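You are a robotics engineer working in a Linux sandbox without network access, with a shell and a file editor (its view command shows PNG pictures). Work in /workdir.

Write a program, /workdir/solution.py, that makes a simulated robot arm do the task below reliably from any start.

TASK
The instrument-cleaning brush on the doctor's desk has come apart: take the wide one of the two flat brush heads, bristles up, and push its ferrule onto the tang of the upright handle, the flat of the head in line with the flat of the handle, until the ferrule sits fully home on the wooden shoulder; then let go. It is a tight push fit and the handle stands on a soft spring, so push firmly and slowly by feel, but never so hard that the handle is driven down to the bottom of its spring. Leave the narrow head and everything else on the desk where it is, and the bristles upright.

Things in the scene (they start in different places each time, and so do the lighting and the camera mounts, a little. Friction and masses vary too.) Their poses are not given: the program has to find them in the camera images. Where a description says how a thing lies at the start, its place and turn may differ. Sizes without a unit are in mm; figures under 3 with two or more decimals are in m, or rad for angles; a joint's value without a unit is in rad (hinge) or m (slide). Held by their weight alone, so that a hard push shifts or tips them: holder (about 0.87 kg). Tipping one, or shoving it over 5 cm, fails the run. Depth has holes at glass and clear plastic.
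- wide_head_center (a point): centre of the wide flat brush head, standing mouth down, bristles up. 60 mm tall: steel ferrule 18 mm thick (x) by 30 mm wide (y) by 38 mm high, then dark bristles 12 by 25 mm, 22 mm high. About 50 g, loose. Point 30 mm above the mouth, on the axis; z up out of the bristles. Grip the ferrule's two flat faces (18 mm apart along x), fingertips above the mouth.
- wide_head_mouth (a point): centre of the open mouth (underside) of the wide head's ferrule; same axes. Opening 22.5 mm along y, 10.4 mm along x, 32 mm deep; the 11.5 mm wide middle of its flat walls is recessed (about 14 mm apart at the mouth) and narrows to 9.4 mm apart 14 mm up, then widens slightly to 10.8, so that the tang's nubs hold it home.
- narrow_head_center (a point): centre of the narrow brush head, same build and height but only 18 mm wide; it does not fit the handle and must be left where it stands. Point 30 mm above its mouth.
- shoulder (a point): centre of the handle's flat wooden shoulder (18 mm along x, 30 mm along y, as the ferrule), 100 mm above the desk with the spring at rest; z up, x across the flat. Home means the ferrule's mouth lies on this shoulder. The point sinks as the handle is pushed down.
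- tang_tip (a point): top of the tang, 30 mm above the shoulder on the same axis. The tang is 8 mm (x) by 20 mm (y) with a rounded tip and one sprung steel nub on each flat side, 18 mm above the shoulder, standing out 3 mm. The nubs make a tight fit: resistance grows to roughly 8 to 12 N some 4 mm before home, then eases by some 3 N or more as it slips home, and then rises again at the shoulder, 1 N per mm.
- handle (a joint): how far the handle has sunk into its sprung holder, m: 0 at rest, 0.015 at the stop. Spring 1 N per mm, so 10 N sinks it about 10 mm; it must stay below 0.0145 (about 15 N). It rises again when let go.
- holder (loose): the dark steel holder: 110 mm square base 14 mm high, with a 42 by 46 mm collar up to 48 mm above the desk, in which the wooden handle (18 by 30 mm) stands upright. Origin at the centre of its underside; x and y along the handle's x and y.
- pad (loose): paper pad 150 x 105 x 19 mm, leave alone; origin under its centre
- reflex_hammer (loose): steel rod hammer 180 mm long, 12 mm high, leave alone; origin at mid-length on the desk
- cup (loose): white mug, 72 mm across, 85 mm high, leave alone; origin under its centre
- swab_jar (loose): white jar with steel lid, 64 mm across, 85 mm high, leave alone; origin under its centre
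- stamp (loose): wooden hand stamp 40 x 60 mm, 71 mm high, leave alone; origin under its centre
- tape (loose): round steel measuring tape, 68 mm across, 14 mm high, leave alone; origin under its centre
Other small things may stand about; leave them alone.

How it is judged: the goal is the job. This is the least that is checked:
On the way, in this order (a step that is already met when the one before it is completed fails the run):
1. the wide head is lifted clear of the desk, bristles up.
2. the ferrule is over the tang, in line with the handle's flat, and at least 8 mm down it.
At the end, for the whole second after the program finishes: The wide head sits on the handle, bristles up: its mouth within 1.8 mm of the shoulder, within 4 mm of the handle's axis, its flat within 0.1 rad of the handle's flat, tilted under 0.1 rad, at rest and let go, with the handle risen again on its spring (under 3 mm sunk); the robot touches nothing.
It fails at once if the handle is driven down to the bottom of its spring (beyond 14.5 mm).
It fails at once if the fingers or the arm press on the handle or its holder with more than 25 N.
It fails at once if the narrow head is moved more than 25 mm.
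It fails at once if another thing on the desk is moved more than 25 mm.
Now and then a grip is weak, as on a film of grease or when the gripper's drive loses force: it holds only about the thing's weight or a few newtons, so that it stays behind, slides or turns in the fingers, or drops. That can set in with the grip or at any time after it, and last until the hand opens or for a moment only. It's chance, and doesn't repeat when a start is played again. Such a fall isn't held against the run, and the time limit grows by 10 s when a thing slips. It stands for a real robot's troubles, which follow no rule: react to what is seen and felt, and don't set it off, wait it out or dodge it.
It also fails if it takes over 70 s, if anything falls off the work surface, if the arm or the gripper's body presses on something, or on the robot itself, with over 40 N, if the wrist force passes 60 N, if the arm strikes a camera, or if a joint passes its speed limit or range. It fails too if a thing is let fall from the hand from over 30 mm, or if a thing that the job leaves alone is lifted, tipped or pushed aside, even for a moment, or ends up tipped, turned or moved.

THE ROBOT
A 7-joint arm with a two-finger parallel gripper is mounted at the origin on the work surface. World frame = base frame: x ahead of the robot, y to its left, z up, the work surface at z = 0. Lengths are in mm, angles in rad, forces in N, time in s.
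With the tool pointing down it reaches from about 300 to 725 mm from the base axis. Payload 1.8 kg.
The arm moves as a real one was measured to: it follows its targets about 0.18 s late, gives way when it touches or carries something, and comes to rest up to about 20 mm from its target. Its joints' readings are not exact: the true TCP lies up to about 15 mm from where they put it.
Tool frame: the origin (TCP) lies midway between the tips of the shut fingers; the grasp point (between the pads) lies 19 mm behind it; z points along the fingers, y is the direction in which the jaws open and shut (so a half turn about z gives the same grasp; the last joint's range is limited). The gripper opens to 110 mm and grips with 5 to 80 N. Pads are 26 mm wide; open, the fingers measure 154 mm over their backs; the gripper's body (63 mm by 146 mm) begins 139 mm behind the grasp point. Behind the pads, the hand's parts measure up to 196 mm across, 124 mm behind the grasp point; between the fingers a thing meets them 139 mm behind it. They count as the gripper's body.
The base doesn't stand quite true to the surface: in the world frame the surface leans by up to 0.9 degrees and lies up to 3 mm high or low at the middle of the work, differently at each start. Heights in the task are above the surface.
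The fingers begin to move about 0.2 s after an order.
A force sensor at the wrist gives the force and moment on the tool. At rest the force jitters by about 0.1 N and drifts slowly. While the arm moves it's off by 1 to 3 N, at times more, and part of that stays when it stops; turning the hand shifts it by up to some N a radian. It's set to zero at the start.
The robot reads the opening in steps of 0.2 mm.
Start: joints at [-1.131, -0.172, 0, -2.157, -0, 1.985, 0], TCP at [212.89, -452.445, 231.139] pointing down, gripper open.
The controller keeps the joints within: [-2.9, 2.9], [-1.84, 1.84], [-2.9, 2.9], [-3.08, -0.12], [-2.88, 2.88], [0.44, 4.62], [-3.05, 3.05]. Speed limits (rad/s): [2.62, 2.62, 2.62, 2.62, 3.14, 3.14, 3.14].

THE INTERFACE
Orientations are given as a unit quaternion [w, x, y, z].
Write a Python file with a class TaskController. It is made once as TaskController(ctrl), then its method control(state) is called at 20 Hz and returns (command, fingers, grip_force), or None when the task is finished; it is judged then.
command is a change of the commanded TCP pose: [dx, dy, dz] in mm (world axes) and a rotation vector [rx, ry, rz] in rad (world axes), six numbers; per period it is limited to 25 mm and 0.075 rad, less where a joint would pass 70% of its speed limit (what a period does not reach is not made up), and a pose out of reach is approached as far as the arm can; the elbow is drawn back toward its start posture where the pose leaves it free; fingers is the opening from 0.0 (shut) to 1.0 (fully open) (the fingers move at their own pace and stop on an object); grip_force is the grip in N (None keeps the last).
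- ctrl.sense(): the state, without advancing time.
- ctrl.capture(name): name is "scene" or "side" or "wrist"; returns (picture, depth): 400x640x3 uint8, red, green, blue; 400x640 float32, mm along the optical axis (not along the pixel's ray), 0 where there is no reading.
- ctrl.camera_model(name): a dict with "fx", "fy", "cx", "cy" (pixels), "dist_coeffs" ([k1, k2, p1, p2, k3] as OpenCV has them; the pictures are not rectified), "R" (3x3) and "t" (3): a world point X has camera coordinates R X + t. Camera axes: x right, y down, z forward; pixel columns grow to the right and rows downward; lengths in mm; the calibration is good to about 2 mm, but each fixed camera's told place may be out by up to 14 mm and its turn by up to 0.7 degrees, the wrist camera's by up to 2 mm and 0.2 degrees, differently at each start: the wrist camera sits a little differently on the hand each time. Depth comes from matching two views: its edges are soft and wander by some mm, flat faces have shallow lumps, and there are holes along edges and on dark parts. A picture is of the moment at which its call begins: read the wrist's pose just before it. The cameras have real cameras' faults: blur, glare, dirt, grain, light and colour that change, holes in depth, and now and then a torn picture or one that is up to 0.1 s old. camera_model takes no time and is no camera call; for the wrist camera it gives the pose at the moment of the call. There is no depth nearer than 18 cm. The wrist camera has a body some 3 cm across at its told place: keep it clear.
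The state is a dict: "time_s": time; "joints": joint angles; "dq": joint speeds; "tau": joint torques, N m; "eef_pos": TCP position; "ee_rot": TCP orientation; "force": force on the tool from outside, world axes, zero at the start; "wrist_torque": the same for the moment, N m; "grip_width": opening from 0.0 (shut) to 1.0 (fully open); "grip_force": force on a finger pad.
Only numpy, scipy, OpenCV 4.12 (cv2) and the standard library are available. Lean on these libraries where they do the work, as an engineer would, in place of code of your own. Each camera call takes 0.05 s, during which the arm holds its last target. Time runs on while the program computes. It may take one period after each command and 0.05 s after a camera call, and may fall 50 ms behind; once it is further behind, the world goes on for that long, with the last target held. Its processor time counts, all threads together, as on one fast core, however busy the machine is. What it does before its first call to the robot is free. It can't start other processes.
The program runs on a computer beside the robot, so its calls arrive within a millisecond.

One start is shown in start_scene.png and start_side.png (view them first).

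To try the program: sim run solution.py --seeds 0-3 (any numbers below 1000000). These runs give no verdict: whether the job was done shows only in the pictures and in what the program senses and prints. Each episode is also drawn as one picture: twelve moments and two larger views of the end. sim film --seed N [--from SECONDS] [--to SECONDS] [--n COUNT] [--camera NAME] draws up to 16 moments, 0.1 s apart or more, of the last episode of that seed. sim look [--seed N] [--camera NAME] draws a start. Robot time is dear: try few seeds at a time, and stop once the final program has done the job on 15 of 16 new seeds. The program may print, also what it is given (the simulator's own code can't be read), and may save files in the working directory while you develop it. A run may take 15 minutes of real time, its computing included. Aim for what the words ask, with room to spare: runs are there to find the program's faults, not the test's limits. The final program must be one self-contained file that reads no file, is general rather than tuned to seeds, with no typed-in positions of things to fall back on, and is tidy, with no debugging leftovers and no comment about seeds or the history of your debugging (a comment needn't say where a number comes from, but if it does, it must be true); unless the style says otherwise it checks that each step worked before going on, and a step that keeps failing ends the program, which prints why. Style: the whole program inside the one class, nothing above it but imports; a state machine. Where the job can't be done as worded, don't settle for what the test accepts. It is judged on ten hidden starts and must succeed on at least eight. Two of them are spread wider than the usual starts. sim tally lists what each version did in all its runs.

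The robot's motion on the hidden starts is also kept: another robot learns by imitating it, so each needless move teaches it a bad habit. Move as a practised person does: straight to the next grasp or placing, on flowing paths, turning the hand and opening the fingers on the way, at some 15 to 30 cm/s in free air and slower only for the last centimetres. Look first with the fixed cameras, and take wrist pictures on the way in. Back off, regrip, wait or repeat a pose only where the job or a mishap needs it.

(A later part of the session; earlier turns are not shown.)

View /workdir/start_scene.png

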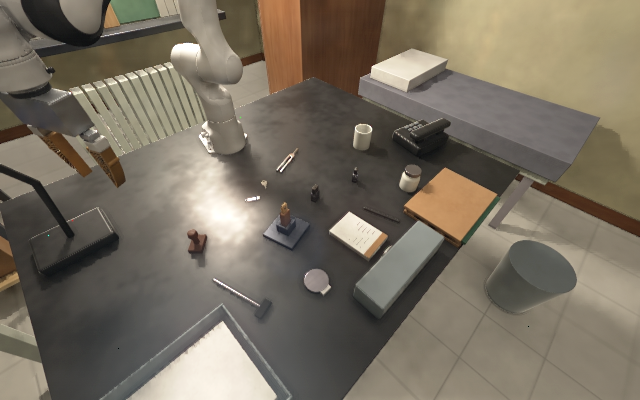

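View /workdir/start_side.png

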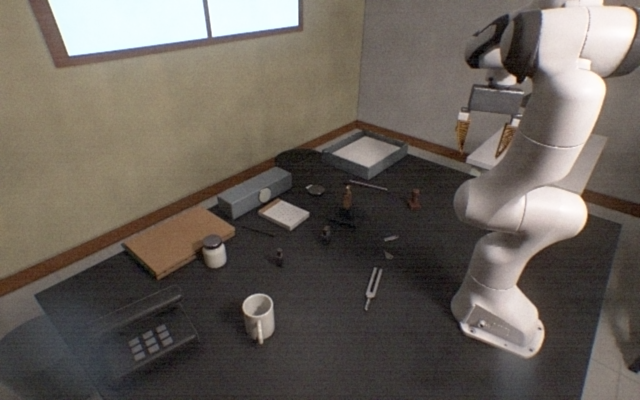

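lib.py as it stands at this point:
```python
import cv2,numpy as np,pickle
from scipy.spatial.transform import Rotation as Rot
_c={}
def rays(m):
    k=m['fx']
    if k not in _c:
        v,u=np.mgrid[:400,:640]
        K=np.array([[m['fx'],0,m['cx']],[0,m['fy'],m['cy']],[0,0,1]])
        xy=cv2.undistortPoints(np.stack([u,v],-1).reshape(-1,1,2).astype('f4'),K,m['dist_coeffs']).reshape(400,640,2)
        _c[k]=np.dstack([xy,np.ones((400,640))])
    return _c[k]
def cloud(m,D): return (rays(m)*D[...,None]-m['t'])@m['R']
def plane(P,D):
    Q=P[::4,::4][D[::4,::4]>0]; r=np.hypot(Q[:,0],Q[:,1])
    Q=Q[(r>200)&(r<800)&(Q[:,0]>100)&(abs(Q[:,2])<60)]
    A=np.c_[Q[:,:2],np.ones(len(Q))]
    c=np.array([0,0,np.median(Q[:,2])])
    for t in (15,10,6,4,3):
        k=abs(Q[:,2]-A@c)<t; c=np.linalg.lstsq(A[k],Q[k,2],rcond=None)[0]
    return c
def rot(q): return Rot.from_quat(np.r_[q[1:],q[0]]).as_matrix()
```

```bash
cd /workdir; cat >> lib.py <<'E'
DH=[(0,333,0),(0,0,-np.pi/2),(0,316,np.pi/2),(82.5,0,np.pi/2),(-82.5,384,-np.pi/2),(0,0,np.pi/2),(88,0,np.pi/2)]
def fk(q):
    T=np.eye(4);Z=[];O=[]
    for (a,d,al),t in zip(DH,q):
        c,s,ca,sa=np.cos(t),np.sin(t),np.cos(al),np.sin(al)
        T=T@np.array([[c,-s,0,a],[s*ca,c*ca,-sa,-sa*d],[s*sa,c*sa,ca,ca*d],[0,0,0,1]]);Z.append(T[:3,2]);O.append(T[:3,3])
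    return T,np.array(Z),np.array(O)
def jac(q,p):
    T,Z,O=fk(q); return np.vstack([np.cross(Z,p-O).T,Z.T])
E
python3 -c "import matplotlib" ; cat > a1.py <<'E'
from lib import *
np.set_printoptions(suppress=True,linewidth=200,precision=1)
log,pics=pickle.load(open('data/p1.pkl','rb'))
for i in (0,100,200):
    st=log[i][0];T,_,_=fk(st['joints']);print(T[:3,:3].T@(st['eef_pos']-T[:3,3]),(T[:3,:3].T@rot(st['ee_rot'])).round(3).ravel())
for i in range(1,len(log),2):
    st=log[i][0];_,p,R=log[i-1]
    e=np.r_[p-st['eef_pos'],Rot.from_matrix(R@rot(st['ee_rot']).T).as_rotvec()]
    J=jac(st['joints'],st['eef_pos']);k=[0,1,3,4,5,6]
    print('%.2f'%st['time_s'],e[:3],np.linalg.solve(J[:,k],e)*1000,(st['dq']*1000).round(),round(st['joints'][2]*1000,1),st['force'])
r=[]
for i,(u,v) in((4,(312,180)),(5,(310,165)),(6,(345,205)),(8,(312,195)),(9,(308,205)),(10,(290,205))):
    tag,st,m,im,D=pics[i];P=cloud(m,D);H=P[...,2]
    z=cv2.applyColorMap(np.clip((H+10)*1.7,0,255).astype('u1'),cv2.COLORMAP_TURBO);z[D==0]=0
    r.append(cv2.resize(np.hstack([im[v-40:v+40,u-40:u+40,::-1],z[v-40:v+40,u-40:u+40]]),None,fx=5,fy=5,interpolation=cv2.INTER_NEAREST))
cv2.imwrite('m.png',np.hstack([np.vstack(r[:3]),np.vstack(r[3:])]))
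E
python3 a1.py
```

View /workdir/m.png

```text
[  0.   -0.  348.3] [ 1. -0.  0. -0.  1. -0. -0.  0.  1.]
[  0.   -0.  348.3] [ 1.  0.  0. -0.  1. -0. -0.  0.  1.]
[  0.   -0.  348.3] [ 1. -0.  0.  0.  1. -0. -0.  0.  1.]
0.05 [ 0.3  0.5 -0. ] [ 1.1 -1.  -1.1 -0.   0.1 -0.7] [-0.  0. -0.  0. -1.  0.  0.] -0.0 [0.  0.1 0.1]
0.15 [ 3.   4.6 -0. ] [ 9.3 -8.9 -9.5 -0.   0.6 -5.7] [-0. -0.  0. -1. -1.  1.  0.] -0.0 [ 0.1  0.1 -0. ]
0.25 [ 7.6 12.1  0.2] [ 24.2 -23.9 -25.    0.    1.8 -15.4] [ 30.  -1.  -1. -13.  -1.   0.   1.] -0.0 [-0.3 -0.1 -0.3]
0.35 [12.2 20.8  1.4] [ 40.  -44.7 -45.    0.3   3.3 -28.3] [ 84.  -5.  29. -41.   0.  -0. -37.] 1.0 [-0.9 -0.5  0.6]
0.45 [15.3 29.   3.2] [ 53.1 -66.9 -64.7   1.8   5.  -39. ] [ 130.  -64.   79. -106.    0.   -0.  -97.] 6.6 [-0.9 -0.7  0.1]
0.60 [12.6 29.3  4.9] [ 48.5 -74.5 -68.1   6.7   5.4 -42.3] [ 186. -186.  130. -198.   -0.    0.  -80.] 22.7 [ 0.4  0.4 -0.2]
0.70 [15.7 35.8  4.5] [ 60.5 -84.4 -78.1  11.4   5.5 -56.6] [ 179. -211.  112. -201.   -0.    2. -141.] 35.0 [ 0.4 -0.1 -1. ]
0.80 [19.9 42.8  3.8] [ 76.3 -91.5 -85.1  15.9   4.5 -61.1] [ 224. -247.  128. -236.   34.   -0. -213.] 47.0 [-0.6 -1.   0.2]
0.90 [22.2 47.4  3.3] [ 89.2 -93.4 -86.   17.3   2.6 -61.8] [ 287. -271.  161. -258.   74.   -0. -225.] 61.6 [-0.4 -0.2 -0.1]
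1.00 [22.5 49.6  3. ] [ 97.5 -90.2 -81.3  17.7   0.  -62.3] [ 345. -276.  188. -257.   91.    0. -215.] 79.3 [-0.  -0.7  1. ]
1.10 [21.9 50.1  2.8] [102.3 -82.9 -72.5  18.1  -2.8 -63. ] [ 386. -260.  204. -237.  102.   -0. -209.] 99.3 [-1.3  0.1 -0.1]
1.25 [14.8 39.2  2.5] [ 79.3 -59.1 -48.3  18.4  -5.8 -61.3] [ 319. -195.  180. -168.   60.   -0.  -95.] 130.0 [1.  1.3 0.2]
1.35 [18.9 44.2  2.3] [ 95.8 -52.2 -41.2  19.6  -7.8 -61.3] [ 327. -147.  142. -126.   88.    0. -235.] 145.8 [-0.2  0.1  0.5]
1.45 [21.3 47.2  2.5] [108.3 -43.7 -32.6  17.2  -8.9 -53.8] [ 386.  -98.  162.  -83.  100.    1. -222.] 160.8 [ 1.2  0.7 -0.5]
1.55 [21.1 46.7  2.7] [110.  -33.3 -22.5  14.8  -8.9 -49.6] [ 432.  -51.  189.  -37.   92.   -0. -170.] 178.5 [-0.1  0.7  0.2]
1.65 [19.5 43.6  2.8] [103.1 -22.1 -12.1  13.5  -8.2 -49.1] [ 440.   -9.  192.    1.   76.    5. -136.] 197.8 [-0.2  2.  -0.1]
1.80 [13.1 27.8  3.7] [ 63.2  -7.4   2.7  12.7  -6.8 -46. ] [374.  -1. 164.  -0.  46.  -3. -68.] 224.8 [0.3 2.6 1.2]
1.90 [16.1 27.5  4.3] [ 63.7   4.9  14.6  12.8  -5.6 -49.8] [ 271.   -1.   99.   -0.   19.    1. -131.] 238.2 [0.9 1.4 0.9]
2.00 [19.5 27.6  4.6] [ 65.9  17.7  26.4  11.   -4.2 -42.4] [ 277.    0.   69.    3.   20.   -0. -156.] 246.3 [ 0.3  0.5 -0.6]
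2.10 [21.1 24.8  4.3] [ 59.8  30.   36.4   9.4  -2.8 -35.7] [ 286.    2.   68.   25.    6.   -0. -106.] 253.3 [ 0.2  0.7 -0.2]
2.20 [20.  19.4  3.2] [ 45.1  38.4  41.2   9.   -1.6 -33. ] [271.  32.  54.  58.  -0.  -0. -59.] 259.5 [ 0.9  1.6 -0.9]
2.30 [16.8 12.1  2.2] [ 25.9  39.3  39.9   8.9  -0.9 -31.7] [229.  63.  19.  73.   0.   0. -35.] 263.3 [1.3 1.5 0.3]
2.45 [11.2  2.2  1.9] [  1.2  30.4  31.4   8.6  -0.8 -29.1] [ 86.  62.  -1.  49.  -0.   0. -18.] 263.7 [0.4 0.8 0.3]
2.55 [9.5 0.2 2.4] [ -3.7  25.   27.8   8.5  -1.1 -27.2] [ 25.  45.  -6.  26.  -1.   6. -17.] 263.6 [ 0.3  0.9 -0.2]
2.65 [ 8.8 -0.3  2.9] [ -4.   21.8  26.2   7.3  -1.6 -25. ] [ 56.  27. -61.   9.   0.   3.  -7.] 260.3 [0.3 0.7 0.2]
2.75 [ 8.6 -0.6  3.2] [ -2.5  20.5  25.6   4.3  -1.6 -22.3] [ 79.  14. -86.   3.  -0.   0.   1.] 252.7 [0.3 0.4 0. ]
2.85 [ 8.4 -1.   3.2] [ -1.2  20.4  25.5   1.   -1.4 -19.4] [ 87.   6. -89.  -1.  -0.   0.  -0.] 243.9 [0.4 0.5 0. ]
3.00 [ 7.9 -2.   2.3] [ -0.2  20.8  23.6  -3.8   0.5 -15.6] [ 79.   3. -74.   1.   0.  -0.   0.] 231.2 [-0.2  0.4  0.1]
3.10 [ 6.1 -2.5 -2.1] [  0.   19.   10.6  -5.1  11.5 -15.1] [ 65.   6. -61.   1.  -1.   3.   0.] 225.1 [-0.   0.5  0.1]
3.20 [ 2.8 -3.  -9.4] [  0.2  14.4 -12.5  -6.1  30.  -15.7] [ 74.  29. -70.  -0.   0.  25.  -0.] 218.6 [0.4 0.6 0. ]
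3.30 [ -1.8  -3.3 -17.5] [  0.5   6.7 -40.4  -6.9  49.8 -16.8] [ 76.  40. -76. -68.   0. 113.   0.] 211.2 [0.3 0.5 0.7]
3.40 [ -5.8  -3.2 -23. ] [  1.   -0.1 -60.8  -7.7  63.  -18. ] [  76.   30.  -79. -196.   -7.  217.   -1.] 203.5 [0.8 0.1 1. ]
3.50 [ -7.9  -2.9 -24.9] [  1.3  -3.9 -69.9  -7.8  69.1 -19. ] [  76.   18.  -75. -290.  -15.  288.   -1.] 195.8 [0.1 0.6 0.1]
3.60 [ -8.3  -2.7 -23.9] [  1.2  -5.1 -69.5  -7.7  69.3 -19.7] [  73.   12.  -71. -333.  -16.  320.   -0.] 188.5 [ 0.4  0.3 -1. ]
3.70 [ -7.4  -2.6 -21.1] [  1.   -4.3 -62.3  -7.8  64.6 -19.8] [  71.    8.  -68. -332.  -18.  321.    0.] 181.5 [ 0.1  0.1 -0.9]
3.80 [ -5.5  -2.7 -16.9] [  0.7  -2.4 -50.   -8.2  55.4 -19.4] [  66.    6.  -64. -297.  -18.  289.   -1.] 174.9 [ 0.9  0.3 -0.3]
3.90 [ -2.9  -2.8 -11.2] [  0.6  -0.7 -33.4  -8.8  41.5 -18.1] [  62.    4.  -62. -238.  -19.  232.   -0.] 168.6 [-0.5  0.6 -0.8]
4.00 [ 0.2 -2.9 -4.6] [  0.6   0.3 -14.6  -9.6  24.4 -16.1] [  58.    1.  -58. -157.  -19.  146.   -1.] 162.7 [-0.2  0.7 -1. ]
4.10 [ 2.3 -3.1 -0.8] [  0.7   0.7  -3.8 -10.1  14.7 -14.1] [ 55.  -1. -55. -62. -18.  53.  -1.] 157.0 [-0.2  0.6 -0.8]
4.20 [ 2.8 -3.2  0.2] [  0.8   1.   -1.  -10.6  12.4 -12.2] [ 52.  -0. -53.  -0. -18.   4.  -0.] 151.6 [ 0.1  0.4 -0.2]
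4.30 [ 2.5 -3.1 -0. ] [  0.9   1.3  -1.1 -11.1  11.9 -10.5] [ 51.   0. -50.   0. -17.   7.  -1.] 146.4 [0.2 0.6 0.1]
4.40 [ 2.4 -3.1 -0.1] [  1.1   1.5  -1.1 -11.5  11.7  -8.9] [ 49.   0. -49.  -1. -18.   0.   1.] 141.4 [0.1 0.5 0.2]
4.55 [ 2.4 -3.1 -0.3] [  1.4   1.9  -1.1 -12.   11.8 -10.4] [ 40.  -0. -41.  -0. -14.   1.   1.] 134.3 [0.3 0.6 0. ]
4.65 [ 2.4 -3.  -0.4] [  1.6   2.2  -1.  -12.2  11.7 -38.7] [ 43.   0. -40.   0. -26.   1.  -0.] 130.8 [0.3 0.2 0.1]
4.75 [ 2.4 -2.9 -0.5] [  1.    2.6  -0.8 -10.9  11.6 -84.8] [  80.    0.  -69.   -1.  -41.    0. -184.] 125.4 [0.4 0.7 0.2]
4.85 [ 2.3 -3.1 -0.6] [   0.2    3.1   -0.7  -10.5   11.6 -128.1] [ 110.   -1. -102.   -0.  -43.   -1. -426.] 117.0 [0.6 0.7 0.1]
4.95 [ 2.3 -3.2 -0.8] [   0.2    3.7   -0.5  -10.8   11.6 -164.4] [ 134.    0. -134.   -0.  -51.    1. -643.] 105.2 [-0.2  0.1 -0.1]
5.05 [ 2.2 -3.1 -1. ] [   0.7    4.3   -0.4  -11.5   11.5 -192.9] [ 153.   -1. -157.    0.  -58.    0. -823.] 90.7 [-0.5  0.5 -0. ]
5.15 [ 2.2 -3.  -1.2] [   1.5    5.    -0.3  -12.3   11.6 -213.4] [ 168.    0. -172.    0.  -63.   -1. -960.] 74.3 [0.3 0.3 0.4]
5.25 [ 2.2 -2.9 -1.4] [   2.1    5.5   -0.1  -13.1   11.6 -226.3] [  176.     0.  -180.     0.   -66.     0. -1057.] 56.8 [ 0.   1.1 -1.1]
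5.35 [ 2.2 -2.8 -1.5] [   2.6    5.9   -0.1  -13.8   11.6 -231.4] [  179.    -0.  -180.     1.   -67.    -1. -1113.] 38.9 [-0.1 -0.1  0.1]
5.45 [ 2.2 -2.8 -1.6] [   3.     6.1   -0.   -14.4   11.6 -228.9] [  176.    -0.  -174.    -1.   -67.     1. -1127.] 21.2 [ 0.4  0.7 -0.3]
5.55 [ 2.2 -2.8 -1.6] [   3.2    6.2   -0.   -14.9   11.6 -218.5] [  167.     0.  -164.    -0.   -63.    -0. -1101.] 4.2 [0.7 0.5 0.4]
5.65 [ 2.2 -2.9 -1.6] [   3.3    6.1   -0.1  -15.3   11.7 -200.3] [  150.    -1.  -148.    -0.   -56.    -1. -1035.] -11.4 [ 0.6  0.9 -0.7]
5.75 [ 2.3 -2.9 -1.6] [   3.4    5.9   -0.2  -15.5   11.8 -174.3] [ 128.   -0. -126.    1.  -48.   -0. -928.] -25.1 [ 0.1  1.9 -0.4]
5.85 [ 2.3 -3.  -1.5] [   3.4    5.5   -0.4  -15.7   12.  -140.4] [ 102.   -1. -100.    0.  -40.   -0. -780.] -36.4 [-0.1  0.9 -0.2]
5.95 [ 2.3 -3.  -1.5] [  3.2   5.2  -0.7 -15.7  12.2 -98.8] [  70.    1.  -68.    0.  -27.    0. -590.] -44.8 [-0.6  0.9 -0.4]
6.05 [ 2.3 -3.1 -1.4] [  3.    4.8  -1.1 -15.6  12.5 -53.5] [  34.    0.  -31.   -0.  -12.   -1. -359.] -49.7 [0.2 0.6 0.4]
6.15 [ 2.3 -3.1 -1.4] [  2.7   4.6  -1.2 -15.4  12.7 -28.6] [   2.   -1.    1.   -0.   -3.    0. -151.] -51.0 [-0.1  1.  -0. ]
6.25 [ 2.3 -3.2 -1.4] [  2.6   4.5  -1.3 -15.2  12.8 -18.8] [ -1.  -0.  -0.   1.  -0.  -0. -61.] -51.0 [-0.2  1.1  0.2]
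6.35 [ 2.3 -3.2 -1.4] [  2.5   4.5  -1.4 -15.2  12.8 -14.8] [  0.  -0.   1.   1.   0.  -1. -25.] -51.0 [-0.3  0.7 -0.3]
6.45 [ 2.3 -3.2 -1.4] [  2.5   4.5  -1.4 -15.2  12.8 -13.1] [ -1.   0.  -1.   0.   0.   1. -11.] -51.0 [-0.2  0.8 -0. ]
6.60 [ 2.7 -2.6 -1.4] [  4.2   5.4  -0.4 -15.2  12.8 -10.5] [ 0. -0.  1.  0.  0. -1. -4.] -51.0 [-0.1  1.  -0.1]
6.70 [ 6.2  1.7 -1.1] [ 16.3  12.3   6.6 -14.6  12.9   1.4] [-0.  1.  0.  1.  1. -1. -1.] -51.0 [-0.2  0.8  0. ]
6.80 [12.6  9.3 -0.5] [ 37.5  24.9  19.7 -13.5  13.1  23.1] [23.  9. 15.  0.  0.  1.  0.] -50.7 [-0.5  0.5 -0.5]
6.90 [20.5 17.5  0.7] [ 59.8  41.8  38.5 -10.4  11.3  51.6] [53. 31. 83.  2.  0. 40.  0.] -45.8 [-0.5 -0.  -0.2]
7.00 [27.9 25.   2.1] [77.4 60.7 60.3 -5.1  6.8 81.6] [ 98.  90. 144.  74.  -0.  34. 103.] -34.2 [-1.1 -0.1 -0.3]
7.10 [33.4 30.9  2.5] [87.4 77.9 78.8  1.1  3.  97.3] [146. 172. 192. 180.   8.  11. 262.] -17.1 [-1.2  0.6  0.1]
7.20 [36.4 34.5  2.2] [ 89.9  91.7  93.1   4.2  -0.2 102.7] [175. 249. 222. 274.  45.   0. 330.] 3.8 [-1.4  0.9 -0.6]
7.30 [37.5 36.1  1.7] [ 87.4 101.4 104.3   4.   -4.5 103.1] [187. 315. 228. 341.  44.   0. 365.] 26.5 [-0.6 -0.6 -0.5]
7.40 [37.3 36.6  1.4] [ 82.1 106.9 113.    2.7 -10.4 100.4] [189. 363. 217. 389.  25.   0. 378.] 49.0 [-0.6 -0.   0.3]
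7.50 [35.9 36.2  1.6] [ 75.  108.3 119.1   1.4 -18.   95.4] [187. 394. 198. 423.   1.   1. 377.] 69.9 [-0.2  0.2  1.1]
7.60 [33.3 34.4  2. ] [ 66.6 105.8 121.9  -0.7 -26.6  88.7] [182. 406. 170. 441.   0.   1. 353.] 88.5 [-0.3  0.9 -0.2]
7.70 [29.5 31.   2.5] [ 57.2  99.1 120.5  -4.2 -35.6  81. ] [174. 401. 138. 440.   1.   0. 320.] 104.1 [-0.4  0.3  0.4]
7.80 [24.6 26.1  3.1] [ 46.8  88.5 114.2  -8.  -43.7  72.1] [165. 377. 103. 423.   0. -16. 276.] 116.3 [-0.7  0.8  1.5]
7.90 [19.5 19.9  3.6] [ 35.6  73.7 101.3 -11.1 -46.5  61.8] [148. 333.  67. 388.   0. -62. 222.] 125.0 [-0.2  1.3  0.3]
8.00 [14.  12.6  4. ] [ 23.6  55.   81.4 -12.7 -44.1  49.9] [124. 270.  32. 323.   1. -69. 161.] 130.0 [-0.3  1.8  0.5]
8.10 [7.9 5.2 4.2] [ 11.7  33.7  56.7 -12.7 -39.   37.5] [ 91. 188.   0. 226.  -1. -55.  94.] 131.5 [-0.2  1.6  0.4]
8.20 [4.  1.1 4.5] [  5.7  19.6  40.1 -12.5 -35.   31.3] [ 31.  99.  -1. 114.  -1. -32.  31.] 131.5 [ 0.4  1.9 -0.3]
8.30 [2.5 0.2 4.8] [  4.6  13.4  33.  -12.5 -32.7  30. ] [ -1.  31.  -2.  37.  -1. -18.   1.] 131.5 [-0.2  1.   0.2]
8.40 [2.3 0.3 4.7] [  4.8  12.3  31.2 -12.4 -31.3  30. ] [  1.  -2.  -4.   6.   0. -12.  -0.] 131.3 [-0.1  0.7  0.2]
8.50 [2.3 0.5 4.5] [  5.1  12.3  30.6 -12.4 -30.4  29.9] [ 23.  -1. -27.   2.  -0.  -5.  -0.] 129.8 [-0.   0.8  0.1]
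8.65 [2.4 1.1 4.4] [  6.2  13.   31.3 -12.3 -30.3  33. ] [ 33.   1. -33.  -1.   0.  -0.  -0.] 124.6 [-0.3  0.8 -0. ]
8.75 [3.9 4.6 4.4] [ 12.3  18.5  38.  -13.2 -31.5  56.1] [ 34.  -0. -29.   1.  -0.  -1.  42.] 121.8 [-0.1  0.6  0.1]
8.85 [ 6.5 10.1  4.1] [ 22.1  28.5  49.6 -14.9 -33.3  90.1] [ 57.  10. -22.  24.   0.  -9. 189.] 119.2 [-0.2  0.  -0. ]
8.95 [ 9.4 15.6  3.5] [ 31.8  40.3  62.8 -17.2 -35.3 124. ] [ 93.  48.  -2.  76.   1. -20. 373.] 118.0 [-0.7  0.2 -0.4]
9.05 [11.9 19.6  2.8] [ 38.9  51.4  75.3 -20.2 -37.6 153. ] [145.  98.  -1. 135.  -0. -27. 551.] 118.0 [ 0.3  0.1 -0.3]
9.15 [14.  22.2  2.3] [ 43.3  60.7  86.3 -23.6 -40.2 175.6] [185. 149.  -1. 194.   0. -37. 694.] 118.0 [-0.3  0.5  0.7]
9.25 [15.6 23.5  2.1] [ 45.6  67.7  95.7 -27.2 -43.  191.7] [209. 194.  -0. 246.  -1. -48. 798.] 118.0 [0.5 0.8 0.6]
9.35 [16.7 24.   2.1] [ 46.3  72.6 103.3 -30.9 -45.8 201.6] [222. 229.  -2. 292.  -6. -61. 869.] 118.0 [-0.6 -0.1  0.2]
9.45 [17.2 23.9  2.3] [ 45.5  75.6 108.9 -32.6 -48.5 204.7] [226. 255.  -1. 327. -30. -74. 915.] 118.0 [-0.7  1.5 -0.1]
9.55 [17.3 23.2  2.4] [ 43.3  76.7 112.3 -32.5 -51.  200.9] [224. 269.  -1. 352. -37. -84. 921.] 118.0 [0.4 1.4 0.5]
9.65 [16.9 21.6  2.6] [ 39.6  75.7 113.  -32.  -52.7 191. ] [215. 275.  -1. 366. -35. -94. 893.] 118.0 [ 0.3  0.1 -0. ]
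9.75 [16.1 18.8  2.8] [ 34.5  72.4 110.5 -31.4 -53.5 175.2] [198. 270.  -0. 365. -31. -98. 830.] 118.0 [0.1 0.9 0.8]
9.85 [14.8 15.   3. ] [ 28.4  66.3 104.1 -30.7 -53.  153.8] [181. 254.  -7. 347. -24. -98. 735.] 117.9 [0.2 0.8 0.7]
9.95 [12.9 10.3  3.3] [ 21.4  57.4  93.3 -29.6 -51.  126.9] [171. 226. -34. 311. -12. -89. 606.] 115.8 [ 0.1  1.1 -0.3]
10.05 [10.4  5.   3.6] [ 13.9  45.3  77.8 -27.9 -47.4  94.6] [142. 185. -45. 255.  -3. -76. 447.] 111.8 [1.2 1.5 0.8]
10.15 [ 7.4 -0.5  4. ] [  6.4  31.   58.9 -25.9 -42.5  60. ] [ 99. 131. -46. 180.  -0. -52. 263.] 107.2 [0.4 1.1 0.7]
10.25 [ 5.2 -3.2  4.4] [  2.7  21.2  46.  -24.1 -39.1  41.3] [ 54.  69. -44.  93.   0. -30.  98.] 102.7 [0.4 1.1 0.1]
10.35 [ 3.8 -3.3  4.6] [  2.8  16.7  40.1 -22.6 -37.1  34.8] [ 26.  24. -43.  36.   0. -16.  21.] 98.4 [0.2 0.7 0.2]
10.45 [ 3.1 -2.1  4.5] [  4.3  15.6  38.1 -21.1 -35.9  33.1] [ 20.   1. -40.  10.  -0. -10.  -0.] 94.2 [0.2 0.8 0.4]
10.55 [ 2.7 -1.1  4.3] [  5.5  15.6  37.3 -19.8 -35.   32.2] [ 24.   0. -36.   8.  -0.  -5.   0.] 90.5 [ 0.3  0.5 -0. ]
10.70 [ 2.3 -0.5  3.7] [  5.8  15.9  36.2 -18.2 -33.6  31.1] [ 28.  -1. -27.   0.   1.  -2.   0.] 85.6 [0.2 0.7 0.1]
10.80 [ 2.4 -0.6  0.5] [  5.3  18.6  31.7 -17.7 -26.4  30.8] [ 25.   1. -23.   0.   0.   1.   0.] 83.4 [-0.   0.8  0. ]
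10.90 [ 2.5 -0.5 -4.7] [  4.9  23.   23.9 -17.3 -13.5  30.4] [ 27.  16. -27.   1.  -0.   0.  -0.] 80.9 [0.3 0.8 0.6]
11.00 [  3.   -0.2 -10.2] [  4.7  26.5  13.8 -16.9   3.4  30. ] [ 27.  50. -28.   0.   0.  -1.   1.] 78.1 [0.1 0.2 0.7]
11.10 [  4.1   0.4 -14.4] [  4.6  27.6   2.7 -16.5  22.5  29.7] [ 26.  88. -29.  -1.  -0.   2.   0.] 75.1 [-0.1  0.6  0.8]
11.20 [  4.7   0.7 -16.8] [  4.5  25.6  -8.2 -16.2  38.1  29.3] [ 25. 126. -29.  -2.  -0.  91.  -1.] 72.2 [-0.2  0.8  0.8]
11.30 [  3.5   0.4 -17.1] [  4.5  21.2 -15.9 -16.   43.3  29.1] [ 25. 139. -29. -36.   0. 168.  -0.] 69.3 [-0.2  1.3  0.4]
11.40 [  2.5   0.1 -15.1] [  4.4  16.2 -18.1 -15.8  41.1  29. ] [ 25. 133. -27. -66.   1. 189.   0.] 66.5 [ 0.6  0.5 -0.8]
11.50 [  2.1  -0.1 -11.3] [  4.3  10.7 -16.3 -15.4  34.9  28.9] [ 24. 116. -25. -70.  -1. 173.   0.] 63.8 [ 0.   0.5 -0.5]
11.60 [ 2.1 -0.1 -6.3] [  4.1   4.5 -12.4 -14.9  26.   28.6] [ 22.  88. -24. -57.  -0. 135.   0.] 61.3 [-0.5  0.8 -0.4]
11.70 [ 2.2  0.  -0.9] [  4.1  -2.2  -8.  -14.   15.9  28.1] [ 20.  56. -22. -33.   0.  81.  -0.] 59.0 [-0.2  0.6 -0.9]
11.80 [2.3 0.1 2. ] [  3.9  -5.9  -5.9 -13.1  10.8  27.6] [ 19.  18. -19.  -9.  -0.  24.  -0.] 57.0 [ 0.1  0.8 -0.4]
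11.90 [2.3 0.3 2.4] [  3.9  -6.5  -5.6 -12.3  10.   27.1] [ 16.   0. -17.   1.  -1.  10.  -0.] 55.1 [0.  0.8 0.5]
12.00 [2.  0.3 2.4] [  3.8  -6.5  -5.6 -11.6   9.4  26.6] [ 16.   2. -18.  -0.  -0.   6.  -0.] 53.4 [ 0.4  0.3 -0. ]
12.10 [1.9 0.4 2.4] [  3.7  -6.5  -5.6 -10.9   9.2  26.2] [ 16.  -0. -17.   0.  -1.   0.  -1.] 51.7 [ 0.2  0.7 -0.2]
12.25 [1.8 0.6 2.4] [ 3.6 -6.6 -5.6 -9.8  9.1 29.4] [ 13.   1. -14.   1.  -0.   0.  -0.] 49.2 [0.2 0.7 0.1]
12.35 [1.8 0.8 2.5] [ 3.6 -6.7 -5.8 -9.   9.3 57.9] [ 16.   0. -20.  -0.  -1.  -0.  43.] 47.8 [0.3 0.5 0.1]
12.45 [1.6 1.2 2.5] [ 3.6 -6.8 -6.  -7.4  9.4 98.8] [ 38.   0. -44.  -0.  -0.  -0. 241.] 44.7 [0.2 0.7 0.4]
12.55 [1.4 1.8 2.5] [  3.6  -6.9  -6.   -4.6   9.4 138.7] [ 65.  -0. -71.   0.  -0.   0. 467.] 38.9 [0.5 0.7 0.7]
12.65 [1.2 2.5 2.6] [  3.3  -6.8  -5.7  -0.7   9.  172.8] [ 90.   0. -95.  -0.  -1.   1. 680.] 30.4 [0.4 0.7 0.6]
12.75 [0.9 3.1 2.7] [  2.6  -6.6  -5.    4.1   8.3 199.6] [ 110.    0. -114.   -1.   -1.    1.  859.] 19.8 [-0.3 -0.1  0.7]
12.85 [0.7 3.8 2.7] [  1.8  -6.2  -4.2   9.3   7.3 218.7] [ 123.   -0. -127.   -0.   12.   -1.  995.] 7.5 [0.4 0.8 0.1]
12.95 [0.6 4.1 2.7] [  1.2  -5.9  -3.6  12.2   6.7 230.7] [ 130.   -0. -138.    1.   43.    0. 1080.] -6.0 [0.6 0.9 0.9]
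13.05 [0.6 4.2 2.6] [  0.8  -5.7  -3.4  13.5   6.5 235.8] [ 130.   -0. -142.   -0.   52.   -0. 1133.] -20.3 [-0.2  0.8  0.4]
13.15 [0.5 4.2 2.5] [  0.5  -5.4  -3.2  14.3   6.3 233.2] [ 126.    0. -137.    1.   54.   -0. 1146.] -34.4 [0.1 1.2 0.6]
13.25 [0.4 4.2 2.4] [  0.4  -5.3  -3.2  14.9   6.2 222.9] [ 118.   -0. -130.   -0.   49.    0. 1120.] -48.0 [1.  1.1 0.4]
13.35 [0.4 4.3 2.3] [  0.3  -5.1  -3.2  15.5   6.2 204.7] [ 104.   -1. -114.    1.   45.    0. 1053.] -60.4 [ 0.8  0.3 -0.2]
13.45 [0.3 4.3 2.1] [  0.3  -5.   -3.4  15.9   6.3 178.6] [ 86.  -1. -96.  -2.  36.   0. 945.] -71.1 [-0.1 -0.5  0.2]
13.55 [0.2 4.4 2. ] [  0.3  -4.9  -3.7  16.1   6.5 144.8] [ 65.   1. -72.   1.  27.   0. 792.] -79.6 [0.1 0.5 0.4]
13.65 [0.1 4.5 1.9] [  0.5  -5.   -4.1  16.2   6.9 103.1] [ 38.   0. -43.  -0.  16.   0. 602.] -85.5 [ 0.7  0.3 -0.3]
13.75 [0.  4.6 1.8] [ 0.7 -5.2 -4.6 16.2  7.4 57.7] [  8.   0. -10.  -0.   3.  -1. 366.] -88.3 [0.6 0.1 0.2]
13.85 [0.  4.7 1.8] [ 0.9 -5.3 -4.9 16.2  7.7 32.6] [  0.  -0.   0.  -0.  -0.  -0. 156.] -88.5 [ 0.3  0.4 -0.4]
13.95 [0.  4.7 1.8] [ 0.9 -5.4 -5.  16.1  7.8 22.5] [ 0.  1.  0.  1.  0. -0. 62.] -88.5 [ 0.   0.3 -0. ]
14.05 [0.  4.7 1.8] [ 0.9 -5.4 -5.  16.1  7.9 18.3] [-0.  1. -1. -1. -0. -0. 27.] -88.5 [0.3 0.3 0. ]
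14.15 [0.  4.7 1.8] [ 0.9 -5.4 -5.  16.1  7.9 16.5] [-0.  0.  1. -0. -0. -0. 13.] -88.5 [ 0.3  0.3 -0. ]
14.30 [0.  4.7 1.8] [ 0.9 -5.5 -5.  16.1  7.9 15.3] [-0. -0. -1. -0.  0.  0.  5.] -88.5 [ 0.2  0.3 -0. ]
14.40 [0.  4.7 1.8] [ 0.9 -5.4 -5.  16.1  7.9 14.9] [ 0.  0. -0.  1. -1.  0.  3.] -88.5 [0.2 0.4 0. ]
14.50 [0.  4.7 1.8] [ 0.9 -5.4 -5.1 16.1  7.9 14.5] [ 0.  0. -0.  0.  1. -1.  4.] -88.5 [ 0.   0.5 -0.2]
14.60 [0.  4.7 1.8] [ 0.9 -5.5 -5.1 16.1  7.9 14.1] [-0.  0. -1.  1. -0. -0.  3.] -88.5 [ 0.2  0.3 -0. ]
14.70 [0.  4.7 1.8] [ 0.9 -5.4 -5.1 16.1  7.9 13.8] [-1. -0.  0. -0. -1.  0.  4.] -88.5 [0.4 0.4 0. ]
14.80 [0.1 4.5 1.8] [ 0.7 -5.5 -5.1 15.9  7.9 13.4] [-2.  0.  5.  0. -0. -0.  6.] -88.3 [ 0.2  0.4 -0.1]
14.90 [0.2 4.2 1.9] [ 0.3 -5.5 -5.1 15.4  7.9 13.2] [-14.   0.  18.  -0.  -1.  -0.   6.] -87.0 [ 0.2  0.4 -0. ]
15.00 [0.3 3.8 1.9] [ 0.1 -5.6 -5.1 14.4  8.  13.2] [-20.  -0.  23.  -1.  -0.   1.   5.] -84.8 [0.3 0.2 0.1]
15.10 [0.4 3.6 1.9] [ 0.  -5.6 -5.1 13.4  8.  13.6] [-22.   1.  23.  -0.   0.  -0.   3.] -82.5 [ 0.2 -0.1  0. ]
15.20 [0.5 3.5 2. ] [ 0.2 -5.7 -5.2 12.4  8.1 14. ] [-22.  -0.  23.   0.   1.   0.   1.] -80.1 [ 0.2  0.1 -0.1]
15.30 [0.6 3.3 2. ] [ 0.4 -5.8 -5.2 11.4  8.1 14.4] [-21.   1.  23.  -0.   1.   0.   2.] -77.9 [-0.   0.3 -0.2]
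15.45 [2.2 3.1 2.1] [-0.4 -1.7  1.1 10.3  6.  14. ] [-18.   0.  18.   0.   0.  -0.   2.] -74.6 [ 0.2  0.  -0. ]
15.55 [3.7 3.1 2.1] [-1.2  2.4  7.4  9.9  3.8 13.5] [-17.   1.  15.   0.  -0.   0.  -1.] -73.1 [ 0.2  0.2 -0. ]
15.65 [3.6 3.2 2.1] [-0.6  2.3  7.4  9.2  3.8 13.9] [-22.   0.  17.  -0.  -0.  -0.  -0.] -71.5 [ 0.2  0.2 -0.2]
15.75 [3.6 3.5 2.2] [ 0.1  2.3  7.3  8.4  3.9 14.4] [-21.   0.  17.  -0.  -1.  -1.  -0.] -69.7 [ 0.   0.3 -0.3]
15.85 [3.6 3.5 2.2] [ 0.4  2.2  7.3  7.6  3.9 14.9] [-18.   0.  18.   0.   0.   0.  -0.] -67.9 [0.2 0.3 0.2]
15.95 [3.6 3.4 2.2] [ 0.5  2.2  7.3  6.8  3.9 15.5] [-16.   0.  17.  -1.   0.   0.   1.] -66.1 [ 0.1  0.1 -0. ]
16.05 [3.7 3.2 2.2] [ 0.5  2.1  7.3  6.   3.9 15.9] [-14.   1.  17.   1.   1.   0.  -1.] -64.4 [ 0.1  0.2 -0.1]
16.15 [3.8 3.  2.3] [ 0.4  2.1  7.3  5.3  4.  16.4] [-14.  -0.  16.  -0.  -0.   0.   1.] -62.7 [0.2 0.2 0. ]
16.25 [3.8 2.8 2.3] [ 0.4  2.   7.3  4.6  4.  16.8] [-15.  -0.  15.   1.   0.  -0.   1.] -61.1 [ 0.1  0.2 -0.1]
16.40 [6.9 2.6 2.3] [-1.3 10.2 19.8  4.1 -0.4 15.5] [-10.   0.  10.  -1.  -1.   0.   0.] -59.0 [ 0.2  0.1 -0. ]
16.50 [6.9 2.8 2.3] [-0.9 10.2 19.8  3.6 -0.3 15.8] [-16.   0.  10.   0.  -0.  -0.   0.] -58.0 [ 0.1  0.1 -0. ]
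16.60 [6.8 3.1 2.3] [-0.2 10.2 19.8  3.1 -0.3 16.1] [-18.  -1.  12.  -0.   0.  -0.   1.] -56.8 [ 0.1  0.2 -0.1]
16.70 [6.7 3.3 2.3] [ 0.3 10.2 19.8  2.6 -0.3 16.5] [-15.  -0.  13.   0.  -0.   0.   0.] -55.6 [-0.1  0.2  0.1]
16.80 [6.7 3.3 2.4] [ 0.5 10.1 19.8  2.  -0.3 16.8] [-12.   0.  13.  -0.  -0.   0.  -1.] -54.3 [ 0.1  0.2 -0.1]
16.90 [6.8 3.1 2.4] [ 0.5 10.1 19.8  1.4 -0.3 17.2] [-9. -1. 13. -0. -1.  1. -1.] -53.1 [0.3 0.2 0. ]
17.00 [6.9 2.9 2.4] [ 0.4 10.1 19.8  0.9 -0.2 17.6] [-10.  -0.  12.  -0.  -0.  -0.   0.] -51.9 [0.1 0.3 0.1]
17.10 [6.9 2.8 2.4] [ 0.3 10.1 19.8  0.3 -0.2 17.9] [-9.  0. 11.  0. -0. -1. -1.] -50.7 [0.1 0.3 0. ]
17.25 [5.5 4.2 3.9] [ 3.4  5.5 17.  -0.6 -2.  21.4] [-9. -0. 10.  1.  1. -0.  1.] -49.1 [ 0.2  0.2 -0. ]
17.35 [4.1 5.3 5.4] [ 6.   1.  14.3 -1.3 -3.7 24.3] [ 0. -0. 14.  0.  0. -1. 17.] -48.2 [ 0.3 -0.1 -0.4]
17.45 [4.6 3.8 5.5] [ 3.9  1.  14.3 -2.4 -3.7 22.4] [ 0.  0. 29.  0.  0. -0. 27.] -45.7 [0.2 0.4 0.3]
17.55 [5.2 2.1 5.5] [ 1.6  1.  14.3 -3.5 -3.7 20.9] [-0.  0. 19. -0.  0. -0. 16.] -43.2 [ 0.2  0.5 -0.3]
17.65 [5.5 1.4 5.5] [ 0.5  1.  14.3 -4.1 -3.7 20.3] [ 0. -0.  6.  0. -0.  1.  6.] -42.0 [ 0.1  0.2 -0.1]
17.75 [5.5 1.3 5.5] [ 0.4  0.9 14.3 -4.1 -3.7 20.1] [-1.  0.  1. -0.  0. -1. -0.] -41.9 [0.4 0.1 0.1]
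17.85 [5.5 1.4 5.5] [ 0.6  0.9 14.3 -4.1 -3.7 20.1] [-1.  1. -1.  0.  0. -1.  0.] -41.9 [0.4 0.3 0. ]
17.95 [5.5 1.4 5.5] [ 0.7  0.9 14.3 -4.2 -3.7 20.2] [-5. -0.  4. -1. -0. -0. -0.] -41.7 [ 0.2  0.3 -0. ]
18.05 [5.5 1.4 5.5] [ 0.8  0.9 14.3 -4.4 -3.6 20.4] [-6.  0.  6. -0. -0.  0.  1.] -41.1 [0.3 0.3 0. ]
Traceback (most recent call last):
  File "<string>", line 1, in <module>
    import matplotlib
ModuleNotFoundError: No module named 'matplotlib'
```

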